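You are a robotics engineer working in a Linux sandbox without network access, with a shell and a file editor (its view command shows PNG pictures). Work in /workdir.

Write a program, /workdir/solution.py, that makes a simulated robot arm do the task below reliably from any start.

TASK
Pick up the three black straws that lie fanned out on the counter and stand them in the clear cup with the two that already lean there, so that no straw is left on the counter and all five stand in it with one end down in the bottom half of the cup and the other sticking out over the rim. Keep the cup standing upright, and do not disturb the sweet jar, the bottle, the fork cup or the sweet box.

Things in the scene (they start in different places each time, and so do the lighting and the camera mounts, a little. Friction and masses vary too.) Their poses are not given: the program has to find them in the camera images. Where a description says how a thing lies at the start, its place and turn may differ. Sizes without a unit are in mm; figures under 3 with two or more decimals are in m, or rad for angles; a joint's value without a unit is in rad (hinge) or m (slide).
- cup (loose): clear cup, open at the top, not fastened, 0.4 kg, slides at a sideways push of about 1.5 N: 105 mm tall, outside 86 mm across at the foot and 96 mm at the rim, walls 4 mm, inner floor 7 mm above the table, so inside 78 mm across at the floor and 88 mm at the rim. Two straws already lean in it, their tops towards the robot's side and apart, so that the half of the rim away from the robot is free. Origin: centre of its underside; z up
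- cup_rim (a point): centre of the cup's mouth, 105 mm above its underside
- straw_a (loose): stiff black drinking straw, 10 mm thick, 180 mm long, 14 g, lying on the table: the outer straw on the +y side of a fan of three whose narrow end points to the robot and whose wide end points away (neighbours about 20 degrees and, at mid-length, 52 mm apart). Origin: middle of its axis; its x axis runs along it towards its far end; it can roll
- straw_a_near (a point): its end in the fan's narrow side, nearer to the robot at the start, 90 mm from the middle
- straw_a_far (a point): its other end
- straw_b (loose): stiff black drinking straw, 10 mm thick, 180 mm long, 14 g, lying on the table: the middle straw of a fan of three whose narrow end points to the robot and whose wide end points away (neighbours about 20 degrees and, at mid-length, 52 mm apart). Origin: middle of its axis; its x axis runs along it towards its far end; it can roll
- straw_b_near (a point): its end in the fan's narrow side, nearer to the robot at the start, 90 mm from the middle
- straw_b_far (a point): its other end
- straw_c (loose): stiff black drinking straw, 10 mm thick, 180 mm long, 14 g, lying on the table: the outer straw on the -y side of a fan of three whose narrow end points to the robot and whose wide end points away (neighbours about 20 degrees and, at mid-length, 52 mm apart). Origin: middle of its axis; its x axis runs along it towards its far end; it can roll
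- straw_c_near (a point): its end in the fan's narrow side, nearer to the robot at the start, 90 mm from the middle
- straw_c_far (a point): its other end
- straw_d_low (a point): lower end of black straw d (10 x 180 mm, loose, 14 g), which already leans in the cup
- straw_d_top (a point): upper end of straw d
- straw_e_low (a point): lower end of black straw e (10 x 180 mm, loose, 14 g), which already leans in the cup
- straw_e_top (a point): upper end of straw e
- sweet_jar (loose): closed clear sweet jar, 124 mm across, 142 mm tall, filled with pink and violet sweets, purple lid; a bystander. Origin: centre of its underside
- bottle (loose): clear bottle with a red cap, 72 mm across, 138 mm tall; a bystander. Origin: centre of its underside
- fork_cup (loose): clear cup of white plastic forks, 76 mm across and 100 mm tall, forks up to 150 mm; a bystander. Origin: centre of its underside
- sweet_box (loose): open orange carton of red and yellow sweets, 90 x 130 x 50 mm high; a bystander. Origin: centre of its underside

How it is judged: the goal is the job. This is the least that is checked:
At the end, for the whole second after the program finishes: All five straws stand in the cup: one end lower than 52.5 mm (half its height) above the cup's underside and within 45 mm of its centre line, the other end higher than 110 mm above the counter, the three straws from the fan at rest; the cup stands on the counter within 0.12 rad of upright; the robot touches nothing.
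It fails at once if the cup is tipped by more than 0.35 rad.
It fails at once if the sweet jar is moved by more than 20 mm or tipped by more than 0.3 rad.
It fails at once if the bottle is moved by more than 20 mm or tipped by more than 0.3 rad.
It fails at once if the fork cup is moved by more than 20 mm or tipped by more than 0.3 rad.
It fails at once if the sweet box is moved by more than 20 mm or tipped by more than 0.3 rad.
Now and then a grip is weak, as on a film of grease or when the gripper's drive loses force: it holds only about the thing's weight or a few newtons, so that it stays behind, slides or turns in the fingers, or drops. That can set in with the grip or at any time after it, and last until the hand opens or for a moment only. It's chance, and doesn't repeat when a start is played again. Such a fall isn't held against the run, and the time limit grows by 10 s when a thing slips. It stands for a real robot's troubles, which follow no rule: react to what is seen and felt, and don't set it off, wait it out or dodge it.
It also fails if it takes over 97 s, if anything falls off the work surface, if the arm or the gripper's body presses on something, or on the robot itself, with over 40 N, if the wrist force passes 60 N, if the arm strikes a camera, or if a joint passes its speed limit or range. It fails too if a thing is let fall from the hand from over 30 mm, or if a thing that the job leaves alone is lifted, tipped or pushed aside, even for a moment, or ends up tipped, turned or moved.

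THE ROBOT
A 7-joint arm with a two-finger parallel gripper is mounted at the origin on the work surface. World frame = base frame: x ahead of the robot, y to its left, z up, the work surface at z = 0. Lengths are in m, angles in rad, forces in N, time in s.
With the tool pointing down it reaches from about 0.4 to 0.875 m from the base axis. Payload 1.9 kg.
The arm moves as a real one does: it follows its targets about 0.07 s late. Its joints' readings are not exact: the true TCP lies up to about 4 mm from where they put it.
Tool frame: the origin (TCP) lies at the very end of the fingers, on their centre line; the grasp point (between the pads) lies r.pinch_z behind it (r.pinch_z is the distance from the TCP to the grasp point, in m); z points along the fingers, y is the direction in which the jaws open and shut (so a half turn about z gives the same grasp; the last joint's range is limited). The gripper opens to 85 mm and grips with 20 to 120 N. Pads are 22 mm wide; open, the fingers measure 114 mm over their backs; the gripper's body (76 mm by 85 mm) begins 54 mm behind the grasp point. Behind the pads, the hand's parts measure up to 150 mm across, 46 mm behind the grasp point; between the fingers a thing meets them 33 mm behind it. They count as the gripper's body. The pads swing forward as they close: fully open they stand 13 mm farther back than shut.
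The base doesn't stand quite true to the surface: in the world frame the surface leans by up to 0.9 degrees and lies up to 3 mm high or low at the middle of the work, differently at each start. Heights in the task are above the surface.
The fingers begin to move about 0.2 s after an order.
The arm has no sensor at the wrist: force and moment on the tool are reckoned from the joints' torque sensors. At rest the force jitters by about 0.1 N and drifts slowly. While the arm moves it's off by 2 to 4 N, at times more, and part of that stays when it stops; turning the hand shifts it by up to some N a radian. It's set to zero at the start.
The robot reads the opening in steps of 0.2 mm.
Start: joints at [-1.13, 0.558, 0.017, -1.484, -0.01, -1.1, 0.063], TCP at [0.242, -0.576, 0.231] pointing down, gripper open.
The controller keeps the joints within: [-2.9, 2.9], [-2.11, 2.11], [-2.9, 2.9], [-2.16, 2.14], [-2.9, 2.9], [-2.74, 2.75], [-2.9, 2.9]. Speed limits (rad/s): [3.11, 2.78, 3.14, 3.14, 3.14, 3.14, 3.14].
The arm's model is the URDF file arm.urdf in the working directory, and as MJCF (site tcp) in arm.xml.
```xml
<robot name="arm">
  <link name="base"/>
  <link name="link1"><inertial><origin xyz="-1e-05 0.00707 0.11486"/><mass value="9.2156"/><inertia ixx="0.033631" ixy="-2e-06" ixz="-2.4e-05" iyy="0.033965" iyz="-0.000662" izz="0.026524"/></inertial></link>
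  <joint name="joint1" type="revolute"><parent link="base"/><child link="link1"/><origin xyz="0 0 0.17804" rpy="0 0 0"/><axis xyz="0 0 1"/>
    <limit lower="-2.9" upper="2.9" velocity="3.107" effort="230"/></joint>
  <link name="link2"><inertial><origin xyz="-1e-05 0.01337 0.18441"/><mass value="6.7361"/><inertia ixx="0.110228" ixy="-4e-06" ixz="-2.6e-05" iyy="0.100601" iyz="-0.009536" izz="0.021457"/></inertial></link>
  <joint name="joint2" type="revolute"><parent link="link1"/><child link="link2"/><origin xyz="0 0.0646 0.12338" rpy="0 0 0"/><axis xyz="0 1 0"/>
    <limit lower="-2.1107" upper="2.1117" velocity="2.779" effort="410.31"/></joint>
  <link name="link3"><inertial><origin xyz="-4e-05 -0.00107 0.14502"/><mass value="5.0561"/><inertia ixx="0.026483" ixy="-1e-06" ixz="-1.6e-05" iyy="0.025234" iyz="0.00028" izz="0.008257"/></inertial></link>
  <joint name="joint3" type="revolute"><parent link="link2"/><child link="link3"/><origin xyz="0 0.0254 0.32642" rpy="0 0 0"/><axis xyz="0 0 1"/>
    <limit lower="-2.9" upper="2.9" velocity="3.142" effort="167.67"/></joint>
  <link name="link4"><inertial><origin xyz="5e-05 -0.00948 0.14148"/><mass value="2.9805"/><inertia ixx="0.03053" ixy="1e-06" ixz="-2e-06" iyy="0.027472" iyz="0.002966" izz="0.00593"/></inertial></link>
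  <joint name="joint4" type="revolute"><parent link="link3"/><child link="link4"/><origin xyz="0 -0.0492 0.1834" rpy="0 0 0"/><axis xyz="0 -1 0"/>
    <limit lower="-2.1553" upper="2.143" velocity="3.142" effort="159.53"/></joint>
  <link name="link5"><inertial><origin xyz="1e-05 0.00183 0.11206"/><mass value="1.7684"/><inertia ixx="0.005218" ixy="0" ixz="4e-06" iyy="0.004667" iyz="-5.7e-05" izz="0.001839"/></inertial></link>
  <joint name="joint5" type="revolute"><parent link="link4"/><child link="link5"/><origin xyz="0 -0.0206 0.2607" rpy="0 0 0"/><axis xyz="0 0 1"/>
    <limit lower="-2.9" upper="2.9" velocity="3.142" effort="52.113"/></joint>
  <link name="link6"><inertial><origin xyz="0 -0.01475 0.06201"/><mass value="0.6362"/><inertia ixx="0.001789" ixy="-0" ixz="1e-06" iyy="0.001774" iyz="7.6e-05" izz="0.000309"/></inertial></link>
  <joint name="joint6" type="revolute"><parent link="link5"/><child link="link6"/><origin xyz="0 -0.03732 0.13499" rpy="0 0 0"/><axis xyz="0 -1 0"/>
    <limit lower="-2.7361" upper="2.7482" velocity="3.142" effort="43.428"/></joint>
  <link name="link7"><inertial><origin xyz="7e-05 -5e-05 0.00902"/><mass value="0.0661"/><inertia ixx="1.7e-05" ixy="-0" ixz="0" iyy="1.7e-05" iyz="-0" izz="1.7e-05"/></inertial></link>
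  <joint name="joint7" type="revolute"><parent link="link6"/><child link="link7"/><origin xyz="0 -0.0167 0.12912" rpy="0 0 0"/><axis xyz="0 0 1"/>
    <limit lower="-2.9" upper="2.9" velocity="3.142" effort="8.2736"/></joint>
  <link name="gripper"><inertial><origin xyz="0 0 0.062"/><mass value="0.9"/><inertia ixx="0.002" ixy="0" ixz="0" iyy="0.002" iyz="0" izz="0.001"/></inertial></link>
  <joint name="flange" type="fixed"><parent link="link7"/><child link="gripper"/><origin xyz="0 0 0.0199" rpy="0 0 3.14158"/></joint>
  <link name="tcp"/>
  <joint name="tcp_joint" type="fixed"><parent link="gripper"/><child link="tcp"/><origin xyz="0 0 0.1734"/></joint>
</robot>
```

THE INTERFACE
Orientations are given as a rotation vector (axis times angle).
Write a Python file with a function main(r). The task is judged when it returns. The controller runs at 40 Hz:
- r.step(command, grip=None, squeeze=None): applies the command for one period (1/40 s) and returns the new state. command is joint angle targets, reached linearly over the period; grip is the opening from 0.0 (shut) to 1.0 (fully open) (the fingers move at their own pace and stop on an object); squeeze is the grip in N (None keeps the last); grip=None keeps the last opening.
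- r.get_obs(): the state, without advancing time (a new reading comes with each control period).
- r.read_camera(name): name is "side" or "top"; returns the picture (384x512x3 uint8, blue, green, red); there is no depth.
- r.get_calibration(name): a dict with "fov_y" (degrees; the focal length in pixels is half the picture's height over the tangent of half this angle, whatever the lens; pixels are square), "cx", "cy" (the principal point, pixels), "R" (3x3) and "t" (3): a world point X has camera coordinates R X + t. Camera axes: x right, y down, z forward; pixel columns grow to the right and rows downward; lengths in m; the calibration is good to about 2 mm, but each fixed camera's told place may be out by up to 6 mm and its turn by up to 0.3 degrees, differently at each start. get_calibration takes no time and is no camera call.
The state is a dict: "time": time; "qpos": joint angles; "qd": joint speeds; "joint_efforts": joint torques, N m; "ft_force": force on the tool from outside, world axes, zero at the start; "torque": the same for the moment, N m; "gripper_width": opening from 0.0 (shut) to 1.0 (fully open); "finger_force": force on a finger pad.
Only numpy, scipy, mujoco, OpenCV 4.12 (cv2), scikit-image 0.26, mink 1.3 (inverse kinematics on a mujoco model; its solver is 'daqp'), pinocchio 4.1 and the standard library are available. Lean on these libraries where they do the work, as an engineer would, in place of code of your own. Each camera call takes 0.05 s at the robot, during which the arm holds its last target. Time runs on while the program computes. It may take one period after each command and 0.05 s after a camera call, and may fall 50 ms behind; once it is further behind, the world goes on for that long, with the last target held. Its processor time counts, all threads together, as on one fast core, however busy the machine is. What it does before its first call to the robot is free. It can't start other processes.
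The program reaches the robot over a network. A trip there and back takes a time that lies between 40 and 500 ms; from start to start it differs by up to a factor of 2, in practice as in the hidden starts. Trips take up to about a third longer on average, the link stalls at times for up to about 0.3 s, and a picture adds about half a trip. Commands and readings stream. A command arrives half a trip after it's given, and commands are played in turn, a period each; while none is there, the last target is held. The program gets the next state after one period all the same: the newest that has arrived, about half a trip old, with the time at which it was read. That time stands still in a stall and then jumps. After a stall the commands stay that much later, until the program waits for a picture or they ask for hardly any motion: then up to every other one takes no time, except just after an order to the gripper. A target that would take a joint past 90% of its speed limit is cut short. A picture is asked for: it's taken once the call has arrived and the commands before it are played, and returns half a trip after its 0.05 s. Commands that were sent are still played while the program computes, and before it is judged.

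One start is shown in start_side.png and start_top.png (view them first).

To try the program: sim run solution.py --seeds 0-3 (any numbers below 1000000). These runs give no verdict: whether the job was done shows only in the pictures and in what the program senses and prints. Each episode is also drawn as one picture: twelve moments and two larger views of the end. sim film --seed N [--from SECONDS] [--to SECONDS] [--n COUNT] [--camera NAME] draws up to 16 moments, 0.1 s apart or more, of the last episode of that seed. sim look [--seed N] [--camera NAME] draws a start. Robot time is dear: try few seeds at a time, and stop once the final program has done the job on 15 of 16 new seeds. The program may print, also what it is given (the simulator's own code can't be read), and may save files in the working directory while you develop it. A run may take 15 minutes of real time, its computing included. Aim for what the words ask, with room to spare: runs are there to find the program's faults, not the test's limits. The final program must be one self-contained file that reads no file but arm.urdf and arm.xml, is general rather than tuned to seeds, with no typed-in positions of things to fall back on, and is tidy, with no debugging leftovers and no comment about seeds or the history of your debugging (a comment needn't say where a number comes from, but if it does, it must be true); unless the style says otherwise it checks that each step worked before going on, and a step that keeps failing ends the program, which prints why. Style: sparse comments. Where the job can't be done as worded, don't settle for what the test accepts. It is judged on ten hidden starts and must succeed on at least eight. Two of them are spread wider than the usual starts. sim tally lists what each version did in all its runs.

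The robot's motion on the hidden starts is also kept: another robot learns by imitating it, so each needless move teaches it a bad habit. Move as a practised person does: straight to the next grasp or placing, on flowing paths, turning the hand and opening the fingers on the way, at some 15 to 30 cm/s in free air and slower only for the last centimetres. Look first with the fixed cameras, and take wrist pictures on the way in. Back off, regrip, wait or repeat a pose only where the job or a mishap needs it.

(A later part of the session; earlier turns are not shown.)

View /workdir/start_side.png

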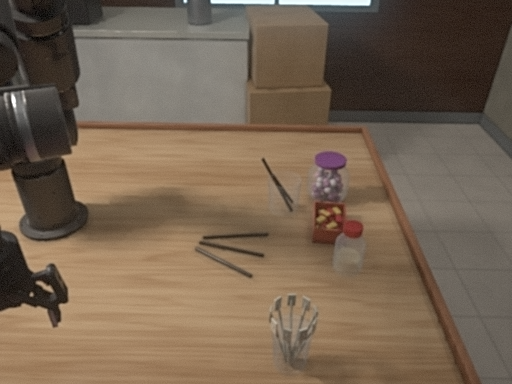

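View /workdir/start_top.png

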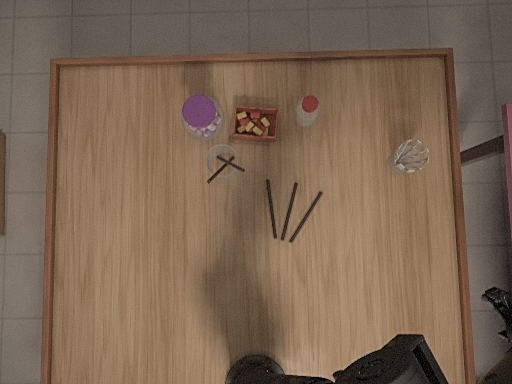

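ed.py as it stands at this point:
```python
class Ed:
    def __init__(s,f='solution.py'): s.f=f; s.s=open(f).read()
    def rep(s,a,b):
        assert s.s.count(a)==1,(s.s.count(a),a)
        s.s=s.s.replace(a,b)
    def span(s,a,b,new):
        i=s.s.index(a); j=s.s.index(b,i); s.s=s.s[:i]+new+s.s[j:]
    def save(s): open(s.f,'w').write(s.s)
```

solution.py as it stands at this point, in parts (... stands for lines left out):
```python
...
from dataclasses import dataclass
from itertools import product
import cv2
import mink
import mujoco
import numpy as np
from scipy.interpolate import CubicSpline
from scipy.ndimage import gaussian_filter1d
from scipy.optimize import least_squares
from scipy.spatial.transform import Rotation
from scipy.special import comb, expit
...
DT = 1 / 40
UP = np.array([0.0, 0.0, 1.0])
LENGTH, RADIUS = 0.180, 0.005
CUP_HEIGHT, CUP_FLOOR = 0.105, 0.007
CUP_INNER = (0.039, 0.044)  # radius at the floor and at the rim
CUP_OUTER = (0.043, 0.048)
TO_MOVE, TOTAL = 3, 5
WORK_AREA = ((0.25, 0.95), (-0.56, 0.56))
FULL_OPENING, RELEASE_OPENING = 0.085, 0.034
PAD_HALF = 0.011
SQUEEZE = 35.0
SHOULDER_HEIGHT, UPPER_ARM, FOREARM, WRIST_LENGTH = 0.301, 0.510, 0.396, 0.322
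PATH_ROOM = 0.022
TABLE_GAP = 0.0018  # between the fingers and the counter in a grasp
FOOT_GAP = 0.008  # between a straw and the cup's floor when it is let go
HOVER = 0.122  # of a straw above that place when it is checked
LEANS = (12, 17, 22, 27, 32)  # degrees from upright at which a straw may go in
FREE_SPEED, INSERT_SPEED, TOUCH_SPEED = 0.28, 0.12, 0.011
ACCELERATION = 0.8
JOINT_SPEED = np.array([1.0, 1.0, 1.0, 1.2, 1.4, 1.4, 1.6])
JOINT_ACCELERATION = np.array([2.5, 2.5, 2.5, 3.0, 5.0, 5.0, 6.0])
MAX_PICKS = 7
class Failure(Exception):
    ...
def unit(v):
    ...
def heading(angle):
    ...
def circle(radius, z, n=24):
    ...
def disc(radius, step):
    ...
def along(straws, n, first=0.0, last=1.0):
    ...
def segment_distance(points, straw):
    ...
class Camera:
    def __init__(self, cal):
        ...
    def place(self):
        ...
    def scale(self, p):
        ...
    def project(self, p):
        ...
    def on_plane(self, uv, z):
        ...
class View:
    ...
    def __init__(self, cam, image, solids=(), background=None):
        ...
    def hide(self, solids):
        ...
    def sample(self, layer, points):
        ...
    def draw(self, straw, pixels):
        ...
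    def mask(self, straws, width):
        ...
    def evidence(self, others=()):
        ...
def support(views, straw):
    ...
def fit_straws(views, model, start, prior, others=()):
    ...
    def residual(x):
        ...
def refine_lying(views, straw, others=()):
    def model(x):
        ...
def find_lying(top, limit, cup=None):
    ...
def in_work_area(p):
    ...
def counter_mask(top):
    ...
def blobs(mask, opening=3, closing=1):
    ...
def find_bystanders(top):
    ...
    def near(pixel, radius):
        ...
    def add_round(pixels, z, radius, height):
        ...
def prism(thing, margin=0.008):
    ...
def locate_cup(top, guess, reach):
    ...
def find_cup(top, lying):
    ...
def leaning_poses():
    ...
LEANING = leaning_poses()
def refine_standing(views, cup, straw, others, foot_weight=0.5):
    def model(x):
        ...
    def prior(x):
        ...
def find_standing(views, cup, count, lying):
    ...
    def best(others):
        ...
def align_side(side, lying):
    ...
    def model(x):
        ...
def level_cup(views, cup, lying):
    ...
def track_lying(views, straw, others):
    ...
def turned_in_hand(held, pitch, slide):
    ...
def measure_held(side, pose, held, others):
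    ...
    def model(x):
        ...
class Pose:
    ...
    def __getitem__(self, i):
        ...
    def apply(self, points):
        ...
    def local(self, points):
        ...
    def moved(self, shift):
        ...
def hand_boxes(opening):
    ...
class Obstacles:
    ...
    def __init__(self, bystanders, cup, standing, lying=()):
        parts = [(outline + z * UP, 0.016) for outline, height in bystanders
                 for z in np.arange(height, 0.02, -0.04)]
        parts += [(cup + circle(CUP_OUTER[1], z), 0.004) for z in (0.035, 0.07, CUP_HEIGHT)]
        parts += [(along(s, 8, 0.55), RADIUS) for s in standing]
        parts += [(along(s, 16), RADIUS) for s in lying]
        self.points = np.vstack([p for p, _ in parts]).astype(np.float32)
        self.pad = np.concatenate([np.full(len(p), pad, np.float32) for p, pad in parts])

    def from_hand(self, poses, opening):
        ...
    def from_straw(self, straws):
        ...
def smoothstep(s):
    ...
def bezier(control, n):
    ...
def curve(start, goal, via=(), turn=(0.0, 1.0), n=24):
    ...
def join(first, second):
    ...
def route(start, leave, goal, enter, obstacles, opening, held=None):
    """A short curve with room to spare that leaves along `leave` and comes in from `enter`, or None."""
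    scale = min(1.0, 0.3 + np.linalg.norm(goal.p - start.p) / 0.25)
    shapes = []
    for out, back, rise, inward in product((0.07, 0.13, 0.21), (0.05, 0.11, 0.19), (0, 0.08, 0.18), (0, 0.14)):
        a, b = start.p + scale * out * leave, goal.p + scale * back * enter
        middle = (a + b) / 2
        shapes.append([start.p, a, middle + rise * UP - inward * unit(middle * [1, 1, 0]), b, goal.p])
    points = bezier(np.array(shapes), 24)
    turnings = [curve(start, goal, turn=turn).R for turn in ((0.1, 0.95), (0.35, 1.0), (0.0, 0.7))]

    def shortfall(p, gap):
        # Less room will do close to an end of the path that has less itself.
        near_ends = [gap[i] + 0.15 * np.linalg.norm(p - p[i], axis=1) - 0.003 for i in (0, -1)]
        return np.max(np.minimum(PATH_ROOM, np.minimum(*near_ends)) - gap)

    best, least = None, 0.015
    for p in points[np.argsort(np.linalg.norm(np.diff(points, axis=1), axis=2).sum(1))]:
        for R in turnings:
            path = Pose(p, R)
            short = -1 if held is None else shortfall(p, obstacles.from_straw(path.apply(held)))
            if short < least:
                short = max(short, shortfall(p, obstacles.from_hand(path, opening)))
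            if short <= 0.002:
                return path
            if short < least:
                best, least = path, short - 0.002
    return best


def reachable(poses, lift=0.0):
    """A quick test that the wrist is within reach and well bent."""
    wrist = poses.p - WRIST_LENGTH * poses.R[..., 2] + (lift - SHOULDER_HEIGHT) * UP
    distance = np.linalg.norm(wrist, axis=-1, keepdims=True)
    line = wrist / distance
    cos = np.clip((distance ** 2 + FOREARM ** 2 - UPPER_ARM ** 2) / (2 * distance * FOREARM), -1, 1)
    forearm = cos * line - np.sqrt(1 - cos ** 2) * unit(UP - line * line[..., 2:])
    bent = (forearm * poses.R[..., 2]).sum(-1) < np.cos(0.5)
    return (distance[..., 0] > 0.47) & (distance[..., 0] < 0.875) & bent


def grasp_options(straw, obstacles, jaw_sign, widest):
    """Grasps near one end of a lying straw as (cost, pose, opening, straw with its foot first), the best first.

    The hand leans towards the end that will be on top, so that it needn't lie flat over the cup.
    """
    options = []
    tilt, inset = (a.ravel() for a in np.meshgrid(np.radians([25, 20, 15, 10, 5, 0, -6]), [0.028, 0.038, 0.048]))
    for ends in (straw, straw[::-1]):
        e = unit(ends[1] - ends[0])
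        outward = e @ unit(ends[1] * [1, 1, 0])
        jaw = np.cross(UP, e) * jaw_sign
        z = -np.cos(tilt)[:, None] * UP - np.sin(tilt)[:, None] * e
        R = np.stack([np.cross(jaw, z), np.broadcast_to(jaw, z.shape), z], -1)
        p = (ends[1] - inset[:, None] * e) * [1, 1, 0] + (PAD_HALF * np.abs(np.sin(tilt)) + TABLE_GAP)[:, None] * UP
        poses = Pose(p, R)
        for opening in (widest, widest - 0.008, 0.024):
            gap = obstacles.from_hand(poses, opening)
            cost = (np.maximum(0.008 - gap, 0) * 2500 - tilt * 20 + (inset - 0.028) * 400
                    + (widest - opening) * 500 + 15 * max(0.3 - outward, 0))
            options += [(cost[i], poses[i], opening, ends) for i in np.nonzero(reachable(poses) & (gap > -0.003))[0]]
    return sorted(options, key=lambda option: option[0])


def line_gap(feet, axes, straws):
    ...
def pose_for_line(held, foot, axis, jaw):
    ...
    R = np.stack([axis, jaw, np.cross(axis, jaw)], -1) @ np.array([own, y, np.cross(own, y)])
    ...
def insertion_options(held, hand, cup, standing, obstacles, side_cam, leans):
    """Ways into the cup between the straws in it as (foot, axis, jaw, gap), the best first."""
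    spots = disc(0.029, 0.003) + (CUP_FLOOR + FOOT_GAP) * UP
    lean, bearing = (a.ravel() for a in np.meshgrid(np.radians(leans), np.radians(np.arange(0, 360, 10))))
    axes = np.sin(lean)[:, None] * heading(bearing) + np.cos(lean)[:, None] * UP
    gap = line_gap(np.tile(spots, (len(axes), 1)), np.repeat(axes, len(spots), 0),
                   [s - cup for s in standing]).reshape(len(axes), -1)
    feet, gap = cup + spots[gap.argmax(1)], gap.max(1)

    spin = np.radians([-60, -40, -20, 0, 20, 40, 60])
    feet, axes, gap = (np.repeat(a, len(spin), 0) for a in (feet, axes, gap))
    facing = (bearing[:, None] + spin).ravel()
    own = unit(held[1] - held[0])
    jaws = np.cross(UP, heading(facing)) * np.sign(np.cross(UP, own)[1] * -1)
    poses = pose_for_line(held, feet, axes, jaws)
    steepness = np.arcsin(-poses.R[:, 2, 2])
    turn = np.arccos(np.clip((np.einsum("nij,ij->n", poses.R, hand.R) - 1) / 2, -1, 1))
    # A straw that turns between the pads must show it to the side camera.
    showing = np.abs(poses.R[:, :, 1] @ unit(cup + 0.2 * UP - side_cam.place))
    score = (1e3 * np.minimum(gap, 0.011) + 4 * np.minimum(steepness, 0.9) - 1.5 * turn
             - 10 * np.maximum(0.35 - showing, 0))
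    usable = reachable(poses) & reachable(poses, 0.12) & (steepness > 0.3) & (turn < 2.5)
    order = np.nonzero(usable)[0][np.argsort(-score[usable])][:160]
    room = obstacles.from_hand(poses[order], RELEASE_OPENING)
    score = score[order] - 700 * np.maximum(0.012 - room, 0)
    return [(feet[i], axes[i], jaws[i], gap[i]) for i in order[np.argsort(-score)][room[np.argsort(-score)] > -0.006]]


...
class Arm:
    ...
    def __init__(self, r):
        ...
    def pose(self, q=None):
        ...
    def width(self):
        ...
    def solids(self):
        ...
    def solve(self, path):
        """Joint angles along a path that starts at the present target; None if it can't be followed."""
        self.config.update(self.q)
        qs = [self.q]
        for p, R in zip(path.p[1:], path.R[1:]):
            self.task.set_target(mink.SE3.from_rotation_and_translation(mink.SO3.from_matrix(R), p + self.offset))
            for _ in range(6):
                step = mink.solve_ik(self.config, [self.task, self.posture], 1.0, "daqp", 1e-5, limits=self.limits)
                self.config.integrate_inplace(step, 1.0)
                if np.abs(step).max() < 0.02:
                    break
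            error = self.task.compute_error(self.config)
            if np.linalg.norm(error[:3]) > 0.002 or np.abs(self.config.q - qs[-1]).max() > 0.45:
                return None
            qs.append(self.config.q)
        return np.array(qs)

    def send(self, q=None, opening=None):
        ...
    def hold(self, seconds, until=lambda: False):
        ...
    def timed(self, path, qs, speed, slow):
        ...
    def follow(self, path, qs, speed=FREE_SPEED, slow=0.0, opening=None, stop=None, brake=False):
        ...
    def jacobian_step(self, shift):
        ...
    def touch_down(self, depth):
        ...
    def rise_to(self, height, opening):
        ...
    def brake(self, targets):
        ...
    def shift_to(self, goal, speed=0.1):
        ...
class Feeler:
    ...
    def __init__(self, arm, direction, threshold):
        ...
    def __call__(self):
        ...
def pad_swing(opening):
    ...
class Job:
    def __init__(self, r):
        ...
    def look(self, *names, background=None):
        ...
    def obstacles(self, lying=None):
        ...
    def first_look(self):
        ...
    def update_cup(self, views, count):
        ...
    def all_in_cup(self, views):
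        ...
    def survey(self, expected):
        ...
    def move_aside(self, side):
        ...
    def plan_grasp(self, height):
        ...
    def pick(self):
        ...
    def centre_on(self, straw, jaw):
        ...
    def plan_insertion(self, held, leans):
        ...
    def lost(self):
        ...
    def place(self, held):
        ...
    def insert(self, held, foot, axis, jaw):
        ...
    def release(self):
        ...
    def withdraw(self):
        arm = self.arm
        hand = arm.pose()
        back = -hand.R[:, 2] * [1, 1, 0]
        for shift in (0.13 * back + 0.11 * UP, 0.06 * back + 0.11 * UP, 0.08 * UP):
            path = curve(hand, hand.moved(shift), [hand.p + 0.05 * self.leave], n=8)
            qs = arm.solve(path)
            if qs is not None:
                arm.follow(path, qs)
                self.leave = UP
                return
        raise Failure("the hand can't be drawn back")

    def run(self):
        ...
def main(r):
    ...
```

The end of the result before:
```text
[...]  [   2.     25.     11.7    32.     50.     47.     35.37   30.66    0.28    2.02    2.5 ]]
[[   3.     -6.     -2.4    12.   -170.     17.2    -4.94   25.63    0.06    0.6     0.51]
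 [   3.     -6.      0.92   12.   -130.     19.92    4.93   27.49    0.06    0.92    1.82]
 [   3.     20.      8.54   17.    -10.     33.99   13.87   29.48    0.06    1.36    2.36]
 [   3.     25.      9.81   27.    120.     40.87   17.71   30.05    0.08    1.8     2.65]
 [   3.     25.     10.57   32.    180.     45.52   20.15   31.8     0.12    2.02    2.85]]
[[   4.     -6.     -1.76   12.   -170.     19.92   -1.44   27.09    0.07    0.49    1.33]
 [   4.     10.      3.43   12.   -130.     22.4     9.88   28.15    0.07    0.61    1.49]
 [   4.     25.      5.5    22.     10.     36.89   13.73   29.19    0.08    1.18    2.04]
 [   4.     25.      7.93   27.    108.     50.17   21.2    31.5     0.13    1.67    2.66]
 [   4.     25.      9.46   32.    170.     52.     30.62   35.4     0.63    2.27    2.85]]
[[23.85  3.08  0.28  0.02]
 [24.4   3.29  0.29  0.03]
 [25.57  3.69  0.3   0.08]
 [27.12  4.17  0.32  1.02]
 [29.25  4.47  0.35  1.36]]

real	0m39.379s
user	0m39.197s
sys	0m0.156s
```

```bash
cd /workdir; export OMP_NUM_THREADS=1 OPENBLAS_NUM_THREADS=1; sed -i 's/parts = \[(outline + z \* UP, 0.016)/parts = [(outline + z * UP, 0.012)/' solution.py
sed -i 's/^    L=np.array(r.log); T.append.*/&\n    if T[-1][3]>.4 or min(x[2] for x in rec[n:])<3: print(f,cup,np.mean(ly,(0,1)),np.array(T[-1]),L[np.abs(L[:,2]).argmax()],np.abs(L[:,2]).argmax()*DT); print(np.array(rec[n:]))/' fake.py; python3 fake.py
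```

```text
looks/t101.png [0.47 0.19 0.  ] [ 0.47 -0.26  0.  ] [26.47  4.14  0.3   0.65] [ 1.04  0.64 -0.65 -2.11 -0.41 -0.49  1.43] 9.65
[[  2.    25.    11.11  17.   -10.    37.65  30.04  29.18   0.08   1.24   2.11]
 [  3.    25.     9.81  12.   140.    36.22  17.24  29.54   0.1    1.51   2.45]
 [  4.    25.     7.17  22.    30.    34.84  12.88  29.29   0.11   1.12   1.98]]
looks/t103.png no straw on the counter can be reached 3 [0.65 0.14 0.  ] [ 0.5  -0.26  0.  ]
[[ 2.   10.   10.57 17.   10.   22.99 18.68 29.12  0.07  0.99  2.3 ]]
looks/t108.png [ 0.43 -0.19  0.  ] [0.58 0.16 0.  ] [27.17  3.88  0.29  0.24] [-0.38  0.54 -0.24 -2.1   1.29 -0.92 -2.21] 10.525
[[ 2.   -6.    3.62 27.   30.   19.65 12.94 27.99  0.05  1.39  2.3 ]
 [ 3.   15.    8.37 12.   60.   26.25 12.43 29.5   0.06  1.69  2.39]
 [ 4.   -6.   -1.   27.   30.   19.65  5.2  27.12  0.07  1.39  2.3 ]]
looks/t109.png [0.48 0.21 0.  ] [ 0.61 -0.04  0.  ] [27.8   3.4   0.3   1.01] [ 1.57  1.25 -1.01 -2.11 -0.52 -0.17  1.71] 18.875
[[  2.     5.     9.61  22.   -10.    22.05  19.97  28.6    0.08   1.35   2.29]
 [  3.    -6.    -0.77  32.     0.    19.92  -2.83  26.46   0.07   1.21   2.32]
 [  4.    20.    10.25  12.   160.    29.05  12.25  29.51   0.08   1.59   2.58]]
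looks/t11.png [ 0.54 -0.29  0.  ] [0.56 0.13 0.  ] [25.4   4.08  0.29  0.16] [ 0.09  1.02 -0.16 -1.51 -0.75 -1.49  2.85] 16.975
[[   2.     -0.      2.22   27.   -120.     25.58   12.54   28.63    0.08    1.7     2.3 ]
 [   3.     15.      8.55   17.    170.     23.17   11.66   29.14    0.08    1.65    2.84]
 [   4.     25.      9.19   17.    -30.     37.65   14.79   29.18    0.08    0.81    1.98]]
looks/t111.png [ 0.56 -0.1   0.  ] [0.55 0.07 0.  ] [25.2   3.2   0.28  1.07] [ 0.63  1.08 -1.07 -1.64  0.99 -1.22  2.85] 6.2
[[   2.     -6.      5.58   27.   -120.     19.65    0.26   27.51    0.09    1.9     2.5 ]
 [   3.     10.      7.66   27.     30.     35.45   16.29   28.03    0.06    1.09    1.85]
 [   4.     20.      4.63   27.    -10.     40.27   13.55   28.32    0.08    0.93    1.5 ]]
looks/t112.png [ 0.49 -0.11  0.  ] [0.58 0.17 0.  ] [26.37  3.55  0.29  0.13] [-0.39  0.44 -0.13 -2.1   1.24 -0.7  -1.8 ] 10.3
[[ 2.   -0.    8.19 22.   10.   17.2  20.66 28.57  0.06  1.37  2.19]
 [ 3.   -6.   -2.4  27.   50.   19.65  1.34 27.12  0.07  1.45  2.29]
 [ 4.   -6.   -1.76 32.   10.   19.92 -1.44 27.09  0.1   1.27  2.09]]
looks/t114.png [0.53 0.12 0.  ] [ 0.53 -0.15  0.  ] [25.3   3.44  0.32  0.5 ] [ 1.02  0.78 -0.5  -2.11 -1.36 -0.6   2.59] 8.5
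[[  2.    25.    11.7   12.   -20.    36.22  19.35  30.12   0.06   0.96   2.27]
 [  3.    25.    10.5   12.   140.    36.22  10.97  31.79   0.1    1.64   2.46]
 [  4.    25.     7.52  22.    10.    34.84  12.94  28.71   0.08   1.24   1.92]]
looks/t115.png [0.61 0.2  0.  ] [ 0.54 -0.22  0.  ] [27.25  3.93  0.3   0.53] [ 0.87  0.61 -0.53 -2.11 -1.26 -0.39  2.33] 18.1
[[  2.    25.    10.9   17.    10.    40.87  28.61  29.19   0.05   0.55   1.98]
 [  3.    25.     9.55  12.   -60.    36.22  17.71  29.54   0.09   0.91   2.4 ]
 [  4.    25.     4.58  27.    30.    44.92  24.13  28.14   0.08   0.68   1.49]]
looks/t117.png [ 0.58 -0.26  0.  ] [0.57 0.09 0.  ] [25.2   3.81  0.29  0.03] [ 0.02  0.66 -0.03 -1.72  0.   -0.86  0.78] 20.925
[[   2.      5.      9.81   22.     10.     22.05   15.26   28.82    0.07    1.47    1.86]
 [   3.     -0.      2.52   32.    -20.     17.35    9.59   27.86    0.08    1.38    1.66]
 [   4.     10.      7.6    17.   -140.     25.98    8.34   29.11    0.09    1.53    2.58]]
the straw met something in the cup
looks/t118.png [0.54 0.2  0.  ] [ 0.59 -0.19  0.  ] [27.75  3.76  0.31  1.36] [ 1.3   1.04 -1.36 -1.72 -2.15  0.53  2.85] 24.075000000000003
[[  2.    15.    10.47  17.   -10.    30.95  14.76  29.14   0.05   0.97   2.32]
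 [  3.    20.     9.26  17.   140.    35.91  11.43  31.36   0.1    1.47   0.51]
 [  4.    25.     5.2   27.    10.    50.17  14.04  28.15   0.11   0.49   2.85]
 [  4.    24.99   5.47  27.    30.    44.91  14.66  29.42   0.08   0.5    2.85]]
looks/t124.png [0.53 0.15 0.  ] [ 0.49 -0.2   0.  ] [25.55  3.56  0.3   0.85] [ 1.2   0.86 -0.85 -2.11 -0.87 -0.23  2.14] 9.125
[[   2.     25.     11.63   12.    -40.     37.     17.82   29.54    0.07    0.93    2.34]
 [   3.     25.      9.04   12.   -130.     36.22   16.97   29.54    0.09    1.75    2.72]
 [   4.     25.      3.39   27.    -50.     50.17   12.57   28.15    0.1     1.23    1.94]]
looks/t126.png [ 0.58 -0.23  0.  ] [0.6  0.16 0.  ] [25.32  3.88  0.29  0.04] [ 0.03  0.67  0.04 -1.72  0.35 -0.46 -0.47] 5.75
[[ 2.   -0.    3.93 32.   50.   32.   12.63 27.21  0.07  1.19  2.08]
 [ 3.    5.    2.69 22.   50.   27.    9.48 28.59  0.07  1.3   2.14]
 [ 4.   25.    5.35 17.   20.   42.   16.31 29.19  0.1   0.71  1.74]]
looks/t127.png [ 0.5  -0.14  0.  ] [0.54 0.12 0.  ] [24.52  3.52  0.29  0.03] [-0.17  0.4   0.03 -1.85  0.64 -0.67 -1.17] 6.2250000000000005
[[   2.     10.      9.81   22.     50.     32.     14.77   28.62    0.07    1.16    2.22]
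 [   3.     15.      7.77   17.   -110.     30.95   11.88   29.36    0.09    1.65    2.47]
 [   4.     15.      1.74   32.     20.     39.53   14.28   27.37    0.11    1.33    1.66]]
looks/t129.png [0.47 0.11 0.  ] [ 0.53 -0.27  0.  ] [28.95  3.39  0.3   1.1 ] [ 1.27  0.87 -1.1  -2.11 -0.24 -0.31  1.38] 24.275000000000002
[[  2.    -6.     4.15  32.   -30.    19.92  20.06  27.29   0.09   1.39   2.28]
 [  3.    10.     9.71  12.   -90.    21.27  10.3   29.48   0.06   1.82   2.64]
 [  4.    25.     5.46  12.   -30.    36.22  21.89  30.12   0.1    1.1    2.33]]
looks/t130.png [0.47 0.09 0.  ] [ 0.43 -0.23  0.  ] [23.85  3.24  0.31  0.5 ] [ 0.89  0.58 -0.5  -2.11 -0.78 -0.63  1.81] 8.525
[[  2.    20.    11.14  17.   -40.    35.91  22.55  29.17   0.05   1.16   2.3 ]
 [  3.    25.    10.57  12.   120.    36.22  13.37  30.61   0.08   1.82   2.5 ]
 [  4.    25.     7.38  22.     0.    34.84  11.2   28.93   0.08   1.32   2.01]]
looks/t131.png [ 0.48 -0.2   0.  ] [0.54 0.07 0.  ] [25.97  3.56  0.3   0.49] [ 0.57  0.85 -0.49 -2.09 -0.9  -0.84  2.85] 16.85
[[   2.     20.     10.57   17.    -10.     32.78   21.35   29.16    0.05    1.14    1.95]
 [   3.     25.      9.23   12.   -160.     30.61   17.77   29.52    0.07    1.08    2.69]
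 [   4.     25.      5.47   27.    -40.     36.89   19.91   28.34    0.1     1.11    1.57]]
looks/t132.png [0.45 0.21 0.  ] [ 0.47 -0.23  0.  ] [28.9   3.75  0.3   1.12] [ 1.4   0.96 -1.12 -2.11  0.58 -0.41  0.67] 19.700000000000003
[[  2.    15.    11.33  12.    20.    20.81  18.01  29.5    0.05   1.35   2.43]
 [  3.    25.     9.81  12.   -50.    37.    18.39  29.54   0.07   1.13   2.44]
 [  4.    25.     6.21  22.    30.    34.84  34.1   28.71   0.08   1.15   2.  ]]
looks/t133.png no straw on the counter can be reached 4 [ 0.64 -0.11  0.  ] [0.53 0.11 0.  ]
[[  2.    -0.     5.61  22.   -20.    17.2   10.38  28.79   0.07   1.11   2.33]
 [  3.    -0.     0.36  27.     0.    21.32  16.87  27.96   0.07   0.89   2.37]]
looks/t134.png [0.63 0.13 0.  ] [ 0.47 -0.2   0.  ] [24.42  3.34  0.3   0.48] [ 0.77  0.69 -0.48 -2.11 -1.47 -0.38  1.98] 9.425
[[  2.     5.     9.55  22.     0.    22.05  22.02  28.6    0.05   1.1    2.21]
 [  3.    25.    10.26  12.   180.    30.61  13.06  29.52   0.06   1.8    2.49]
 [  4.    25.     6.36  22.    40.    45.52  15.07  28.73   0.07   0.9    1.48]]
looks/t136.png [ 0.53 -0.11  0.  ] [0.59 0.08 0.  ] [24.12  3.09  0.29  0.04] [ 0.1   0.65  0.04 -1.69  0.23 -0.62 -0.06] 12.3
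[[   2.     -0.      4.35   22.   -100.     17.2    11.79   28.82    0.41    1.95    2.39]
 [   3.     -6.      1.31   32.     80.     19.92    4.93   25.63    0.08    2.02    2.08]
 [   4.     25.      7.97   22.      0.     41.29   14.2    28.72    0.09    1.09    1.64]]
looks/t139.png [ 0.65 -0.08  0.  ] [0.58 0.14 0.  ] [24.32  3.37  0.29  0.04] [ 0.16  0.72  0.04 -1.68 -0.24 -0.74  0.99] 18.05
[[   2.      5.      9.14   22.    -40.     22.05   13.26   29.18    0.06    1.36    2.07]
 [   3.      5.      2.75   32.    -10.     30.27   12.74   27.86    0.08    0.86    1.93]
 [   4.     10.      6.77   12.   -130.     22.      9.6    29.48    0.29    2.      2.47]]
looks/t14.png [ 0.54 -0.07  0.  ] [0.56 0.16 0.  ] [25.02  3.42  0.29  0.03] [ 0.27  0.64  0.03 -1.74 -0.46 -1.06  1.97] 18.0
[[   2.     20.     10.5    17.      0.     32.78   12.85   29.16    0.05    1.07    1.91]
 [   3.     20.      9.08   17.   -130.     35.91   12.41   29.17    0.07    1.45    2.65]
 [   4.     25.      2.92   27.    -10.     44.92   15.51   28.36    0.08    0.91    1.4 ]]
looks/t5.png [0.6  0.13 0.  ] [ 0.56 -0.13  0.  ] [24.57  3.41  0.29  0.87] [ 1.26  0.72 -0.87 -2.11 -1.32 -0.21  2.21] 24.125
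[[  2.     5.    10.    17.   -30.    18.09  19.14  29.09   0.08   1.53   2.21]
 [  3.    15.     9.61  12.   -90.    26.25  14.67  29.5    0.09   1.93   2.43]
 [  4.    25.     5.45  17.     0.    40.87  22.34  29.19   0.08   0.62   2.02]]
looks/t6.png [ 0.55 -0.13  0.  ] [0.54 0.19 0.  ] [25.2   3.79  0.3   0.03] [ 0.11  0.63  0.03 -1.8   0.3  -0.47 -0.14] 5.65
[[  2.    -0.     6.85  27.    20.    21.32  12.64  28.53   0.09   1.41   1.93]
 [  3.    -0.     1.96  32.   -10.    17.35   5.81  27.86   0.07   1.37   1.78]
 [  4.    25.     5.76  12.    20.    36.22  18.4   29.54   0.07   1.     1.97]]
looks/t7.png [0.49 0.09 0.  ] [ 0.54 -0.06  0.  ] [25.72  3.08  0.34  0.51] [ 1.04  0.75 -0.51 -2.11 -1.11 -0.58  2.21] 24.575000000000003
[[   2.     10.      9.97   22.    -40.     30.7    17.34   28.84    0.08    1.18    2.35]
 [   3.     20.      8.91   12.   -110.     32.     14.72   29.52    0.06    1.69    2.66]
 [   4.     25.      3.36   22.      0.     41.29   25.49   34.25    0.26    0.97    1.95]]
looks/t9.png [0.46 0.26 0.  ] [ 0.57 -0.16  0.  ] [29.2   4.05  0.3   1.13] [ 1.61  1.13 -1.13 -2.11  0.36 -0.22  0.93] 10.700000000000001
[[   2.     15.     10.95   12.     30.     20.81   19.     29.5     0.06    1.29    2.42]
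 [   3.     15.      9.86   12.   -170.     20.81   14.41   29.5     0.07    1.98    2.85]
 [   4.     25.      6.53   22.     40.     34.84   20.28   29.29    0.1     1.08    1.97]]
n tilt gap lean az elev room zmax cpu q6 q7
[[   2.     -6.      2.22   12.   -120.     17.2     0.26   25.63    0.05    0.55    1.4 ]
 [   2.      0.      4.17   12.    -40.     18.09   12.38   27.98    0.05    0.84    1.8 ]
 [   2.     10.     10.42   17.    -10.     30.7    17.5    29.13    0.06    1.15    2.12]
 [   2.     25.     11.31   27.     30.     40.87   26.78   29.68    0.08    1.5     2.34]
 [   2.     25.     11.7    32.     50.     47.     35.37   30.12    0.41    2.06    2.5 ]]
[[   3.     -6.     -2.4    12.   -170.     17.35   -2.83   25.63    0.06    0.6     0.51]
 [   3.      0.      2.52   12.   -130.     20.81    9.48   27.86    0.06    0.91    1.66]
 [   3.     20.      8.68   12.    -10.     33.99   14.67   29.5     0.08    1.37    2.38]
 [   3.     25.      9.81   27.    140.     40.87   17.78   30.61    0.1     1.82    2.66]
 [   3.     25.     10.57   32.    180.     45.52   20.15   32.22    0.12    2.02    2.85]]
[[   4.     -6.     -1.76   12.   -150.     19.65   -1.44   27.09    0.07    0.49    1.4 ]
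 [   4.     15.      3.39   12.    -80.     33.99   11.2    28.15    0.08    0.62    1.49]
 [   4.     25.      5.47   22.     10.     39.53   14.25   29.19    0.09    1.15    1.98]
 [   4.     25.      8.26   27.    100.     50.17   21.89   30.12    0.12    1.48    2.58]
 [   4.     25.     10.25   32.    160.     50.17   34.1    35.4     2.82    2.03    2.85]]
[[23.85  3.08  0.28  0.02]
 [24.45  3.24  0.29  0.03]
 [25.52  3.76  0.3   0.04]
 [27.3   4.16  0.32  1.01]
 [29.2   4.47  0.35  1.36]]
```

```bash
cd /workdir; export OMP_NUM_THREADS=1 OPENBLAS_NUM_THREADS=1; python3 - <<'E'
from ed import Ed
e=Ed()
e.rep("(0, 0.08, 0.18), (0, 0.14)):","(0, 0.08, 0.18),\n                                           (0, 0.14, -0.14, -0.3)):")
e.rep("    turnings = [curve(start, goal, turn=turn).R for turn in ((0.1, 0.95), (0.35, 1.0), (0.0, 0.7))]\n",
'''    points = points[np.argsort(np.linalg.norm(np.diff(points, axis=1), axis=2).sum(1))]
    turnings = np.array([curve(start, goal, turn=turn).R for turn in ((0.1, 0.95), (0.35, 1.0), (0.0, 0.7))])
    followable = reachable(Pose(points[:, None], turnings), slack=0.016)[..., 2:-2].all(-1)
''')
e.span("    for p in points[np.argsort","def reachable",'''    for i, j in np.argwhere(followable):
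        path = Pose(points[i], turnings[j])
        short = -1 if held is None else shortfall(path.p, obstacles.from_straw(path.apply(held)))
        if short < least:
            short = max(short, shortfall(path.p, obstacles.from_hand(path, opening)))
        if short <= 0.002:
            return path
        if short < least:
            best, least = path, short - 0.002
    return best


''')
e.rep("def reachable(poses, lift=0.0)","def reachable(poses, lift=0.0, slack=0.0)")
e.rep("< np.cos(0.5)","< np.cos(0.55 - 12 * slack)")
e.rep("(distance[..., 0] > 0.47) & (distance[..., 0] < 0.875) & bent","(distance[..., 0] > 0.48 - slack) & (distance[..., 0] < 0.872 + slack) & bent")
e.rep("    usable = reachable(poses) & reachable(poses, 0.12) & (steepness > 0.3) & (turn < 2.5)",
'''    # The last joint's range limits how far the hand can swing round from pointing outwards.
    swing = np.cos(facing - np.arctan2(cup[1], cup[0]))
    usable = reachable(poses) & reachable(poses, 0.12) & (steepness > 0.12) & (swing > -0.6)''')
e.rep("[:160]","[:400]")
e.rep("np.maximum(0.008 - gap, 0) * 2500","np.maximum(0.006 - gap, 0) * 2500")
e.rep("        for shift in (0.13 * back + 0.11 * UP, 0.06 * back + 0.11 * UP, 0.08 * UP):\n            path = curve(hand, hand.moved(shift), [hand.p + 0.05 * self.leave], n=8)\n            qs = arm.solve(path)\n",
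"        for away, up in ((0.13, 0.11), (0.08, 0.13), (0.04, 0.15), (0.0, 0.12), (0.0, 0.06)):\n            path = curve(hand, hand.moved(away * back + up * UP), [hand.p + 0.04 * self.leave], n=8)\n            qs = arm.solve(path) if not away or reachable(path[-1], slack=0.016) else None\n")
e.rep("or np.abs(self.config.q - qs[-1]).max() > 0.45:","or np.abs(self.config.q - qs[-1]).max() > 0.7:")
e.save()
E
python3 fake.py
```

```text
looks/t103.png [0.65 0.14 0.  ] [ 0.5  -0.26  0.  ] [25.17  3.85  0.29  0.52] [ 1.02  0.5  -0.52 -2.11 -1.48 -0.41  1.98] 25.150000000000002
[[  2.    10.    10.57  17.    10.    22.99  18.68  29.12   0.11   0.99   2.3 ]
 [  3.    10.     9.54  12.   -50.    21.27  11.33  29.48   0.13   1.46   2.32]
 [  4.    25.     4.58  22.    30.    41.29  29.6   29.31   0.16   0.56   1.72]]
looks/t106.png [0.5  0.22 0.  ] [ 0.53 -0.22  0.  ] [26.3   3.68  0.3   0.56] [ 0.28  0.9  -0.56 -1.49  0.16 -1.16  2.85] 5.3500000000000005
[[  2.    -6.     5.77  22.   -40.    11.37  12.27  26.8    0.06   1.77   2.32]
 [  3.    25.     9.6   12.   -60.    37.    19.13  29.54   0.07   1.26   2.41]
 [  4.    25.     7.17  17.    30.    32.76  30.62  29.76   0.09   1.13   2.09]]
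looks/t111.png [ 0.56 -0.1   0.  ] [0.55 0.07 0.  ] [25.1   3.15  0.28  1.06] [ 0.64  1.15 -1.06 -1.64  1.09 -1.18  2.85] 3.8000000000000003
[[   2.     -6.      6.01   22.   -130.     16.     -4.81   27.04    0.22    1.85    2.66]
 [   3.     10.      7.66   27.     30.     35.45   13.85   28.03    0.12    1.09    1.85]
 [   4.     25.      4.76   27.    -20.     44.92   12.92   28.36    0.14    0.81    1.3 ]]
looks/t112.png [ 0.49 -0.11  0.  ] [0.58 0.17 0.  ] [27.4   4.07  0.36  0.12] [-0.85  0.92  0.12 -1.85  1.22 -1.42 -2.85] 26.150000000000002
[[  2.    -0.    10.39  22.   -10.    11.42  23.28  28.61   0.1    1.48   2.15]
 [  3.    -6.     2.27  27.   -10.     8.77   3.27  28.03   0.09   1.48   2.13]
 [  4.    -6.     3.6   17.    80.    10.06  -3.4   36.17   0.17   1.53   2.68]]
looks/t115.png [0.61 0.2  0.  ] [ 0.54 -0.22  0.  ] [27.25  3.93  0.3   0.53] [ 0.87  0.61 -0.53 -2.11 -1.26 -0.39  2.33] 18.1
[[  2.    25.    10.9   17.    10.    40.87  28.61  29.19   0.07   0.55   1.98]
 [  3.    25.     9.55  12.   -60.    36.22  17.71  29.54   0.09   0.91   2.4 ]
 [  4.    25.     4.58  27.    30.    44.92  24.13  28.14   0.13   0.68   1.49]]
looks/t117.png [ 0.58 -0.26  0.  ] [0.57 0.09 0.  ] [25.12  3.81  0.29  0.03] [-0.39  0.5   0.03 -1.56  0.46 -0.88 -0.69] 14.075000000000001
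[[   2.      5.      9.81   22.     10.     22.05   15.26   28.82    0.07    1.47    1.86]
 [   3.     -0.      2.52   32.    -20.     17.35    9.59   27.86    0.09    1.38    1.66]
 [   4.     15.      7.6    17.   -140.     30.95   12.77   29.14    0.12    1.48    2.54]]
looks/t118.png [0.54 0.2  0.  ] [ 0.59 -0.19  0.  ] [24.72  3.67  0.3   0.46] [ 1.04  0.68 -0.46 -2.11 -1.43 -0.52  2.27] 9.05
[[  2.    15.    10.47  17.   -10.    30.95  14.76  29.14   0.06   0.97   2.32]
 [  3.    25.     9.81  12.   130.    37.    13.96  29.76   0.1    1.7    2.34]
 [  4.    25.     7.16  22.    30.    34.84  10.54  28.71   0.08   1.1    1.89]]
looks/t124.png [0.53 0.15 0.  ] [ 0.49 -0.2   0.  ] [24.72  3.68  0.3   0.45] [ 1.    0.75 -0.45 -2.11 -1.38 -0.62  2.66] 8.15
[[  2.    25.    11.63  12.   -40.    37.    17.82  29.54   0.06   0.93   2.34]
 [  3.    25.    10.38  12.   100.    36.22  13.65  29.54   0.09   1.65   2.23]
 [  4.    25.     5.54  27.   -30.    50.17  16.9   28.15   0.09   1.01   1.8 ]]
looks/t127.png [ 0.5  -0.14  0.  ] [0.54 0.12 0.  ] [24.52  3.52  0.29  0.03] [-0.17  0.4   0.03 -1.85  0.64 -0.67 -1.17] 6.2250000000000005
[[   2.     10.      9.81   22.     50.     32.     14.77   28.62    0.06    1.16    2.22]
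 [   3.     15.      7.77   17.   -110.     30.95   11.88   29.36    0.08    1.65    2.47]
 [   4.     15.      1.74   32.     20.     39.53   14.28   27.37    0.09    1.33    1.66]]
looks/t129.png [0.47 0.11 0.  ] [ 0.53 -0.27  0.  ] [27.62  3.46  0.29  0.66] [ 0.92  0.7  -0.66 -2.11 -1.03 -0.53  1.8 ] 10.775
[[  2.    -6.     9.53  22.   -30.    11.37  13.37  28.61   0.06   1.54   2.46]
 [  3.    10.     9.71  12.   -90.    21.27  10.3   29.48   0.07   1.82   2.64]
 [  4.    25.     4.    27.   -10.    44.92  25.45  29.25   0.1    1.09   1.83]]
looks/t130.png [0.47 0.09 0.  ] [ 0.43 -0.23  0.  ] [23.57  3.26  0.3   0.5 ] [ 0.89  0.58 -0.5  -2.11 -0.78 -0.63  1.81] 8.525
[[  2.    20.    11.14  17.   -40.    35.91  22.55  29.17   0.06   1.16   2.3 ]
 [  3.    25.     9.43  17.   120.    42.    14.71  29.78   0.09   1.53   2.41]
 [  4.    25.     7.4   22.     0.    34.84  12.39  28.93   0.09   1.32   2.01]]
looks/t132.png [0.45 0.21 0.  ] [ 0.47 -0.23  0.  ] [25.8   3.78  0.3   0.53] [ 1.34  0.61 -0.53 -2.11 -0.81 -0.68  1.79] 9.35
[[  2.    15.    11.33  12.    20.    20.81  18.01  29.5    0.06   1.35   2.43]
 [  3.    25.    10.48  12.   180.    33.99  16.3   29.53   0.08   1.71   2.66]
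 [  4.    25.     6.21  22.    30.    34.84  19.73  28.71   0.09   1.15   2.  ]]
looks/t139.png [ 0.65 -0.08  0.  ] [0.58 0.14 0.  ] [25.67  3.4   0.3   0.43] [-0.96  0.84  0.43 -1.93  1.37 -1.01 -2.85] 24.1
[[  2.     5.    10.44  17.   -20.    13.53  12.83  29.8    0.1    1.5    2.15]
 [  3.     5.     3.81  27.   -20.    18.88  13.27  28.24   0.09   1.44   1.89]
 [  4.    10.     9.81  12.   110.    15.9    6.99  30.06   0.35   1.29   2.66]]
looks/t5.png [0.6  0.13 0.  ] [ 0.56 -0.13  0.  ] [26.42  3.39  0.3   0.71] [ 1.02  0.75 -0.71 -2.11 -1.16 -0.4   2.54] 17.5
[[  2.     5.    10.77  17.     0.    13.53  13.95  29.11   0.06   1.49   2.21]
 [  3.    20.     9.28  12.   -90.    29.05  10.36  29.74   0.07   0.97   2.66]
 [  4.    25.     4.34  12.     0.    33.99  10.7   29.53   0.08   0.96   2.15]]
looks/t6.png [ 0.55 -0.13  0.  ] [0.54 0.19 0.  ] [25.77  3.67  0.3   0.44] [ 0.64  0.97 -0.44 -2.11 -1.62 -0.92  2.71] 16.975
[[ 2.   -0.    6.85 27.   20.   21.32 12.64 28.53  0.07  1.41  1.93]
 [ 3.    5.    4.41 22.    0.   16.14 10.18 28.63  0.08  1.22  2.35]
 [ 4.   25.    6.34 12.   80.   36.22 12.2  29.54  0.09  1.23  2.27]]
n tilt gap lean az elev room zmax cpu q6 q7
[[   2.     -6.      4.15   12.   -130.      8.69   -4.81   26.78    0.06    0.55    1.4 ]
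 [   2.      0.      7.21   12.    -40.     11.37   12.38   28.54    0.06    0.87    1.8 ]
 [   2.     10.     10.57   17.      0.     28.47   17.61   29.18    0.07    1.19    2.15]
 [   2.     25.     11.3    22.     30.     40.87   27.15   29.73    0.11    1.63    2.46]
 [   2.     25.     11.7    27.    100.     45.52   35.37   32.15    0.22    2.06    2.66]]
[[   3.     -6.      2.27   12.   -160.      8.69    3.27   27.16    0.07    0.61    1.42]
 [   3.      0.5     4.43   12.   -130.     16.23   10.19   28.28    0.07    1.      1.85]
 [   3.     25.      9.08   12.    -35.     33.99   13.66   29.5     0.09    1.45    2.41]
 [   3.     25.     10.24   26.5   129.     41.24   17.68   29.54    0.12    1.7     2.66]
 [   3.     25.     10.63   32.    180.     45.52   19.13   30.12    0.2     1.84    2.72]]
[[   4.     -6.      1.74   12.   -170.     10.06   -3.4    27.37    0.08    0.56    1.3 ]
 [   4.     15.5     4.19   12.   -110.     32.76   11.01   28.14    0.09    0.79    1.45]
 [   4.     25.      5.71   22.      0.     39.9    13.39   28.93    0.1     1.14    1.99]
 [   4.     25.      8.65   27.     89.     49.85   23.88   30.12    0.15    1.59    2.54]
 [   4.     25.     10.26   32.    160.     50.17   30.62   36.17    0.63    2.01    2.85]]
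[[23.57  3.03  0.28  0.03]
 [24.41  3.28  0.29  0.03]
 [25.64  3.78  0.3   0.07]
 [26.54  4.15  0.31  0.53]
 [27.62  4.45  0.36  1.06]]
```

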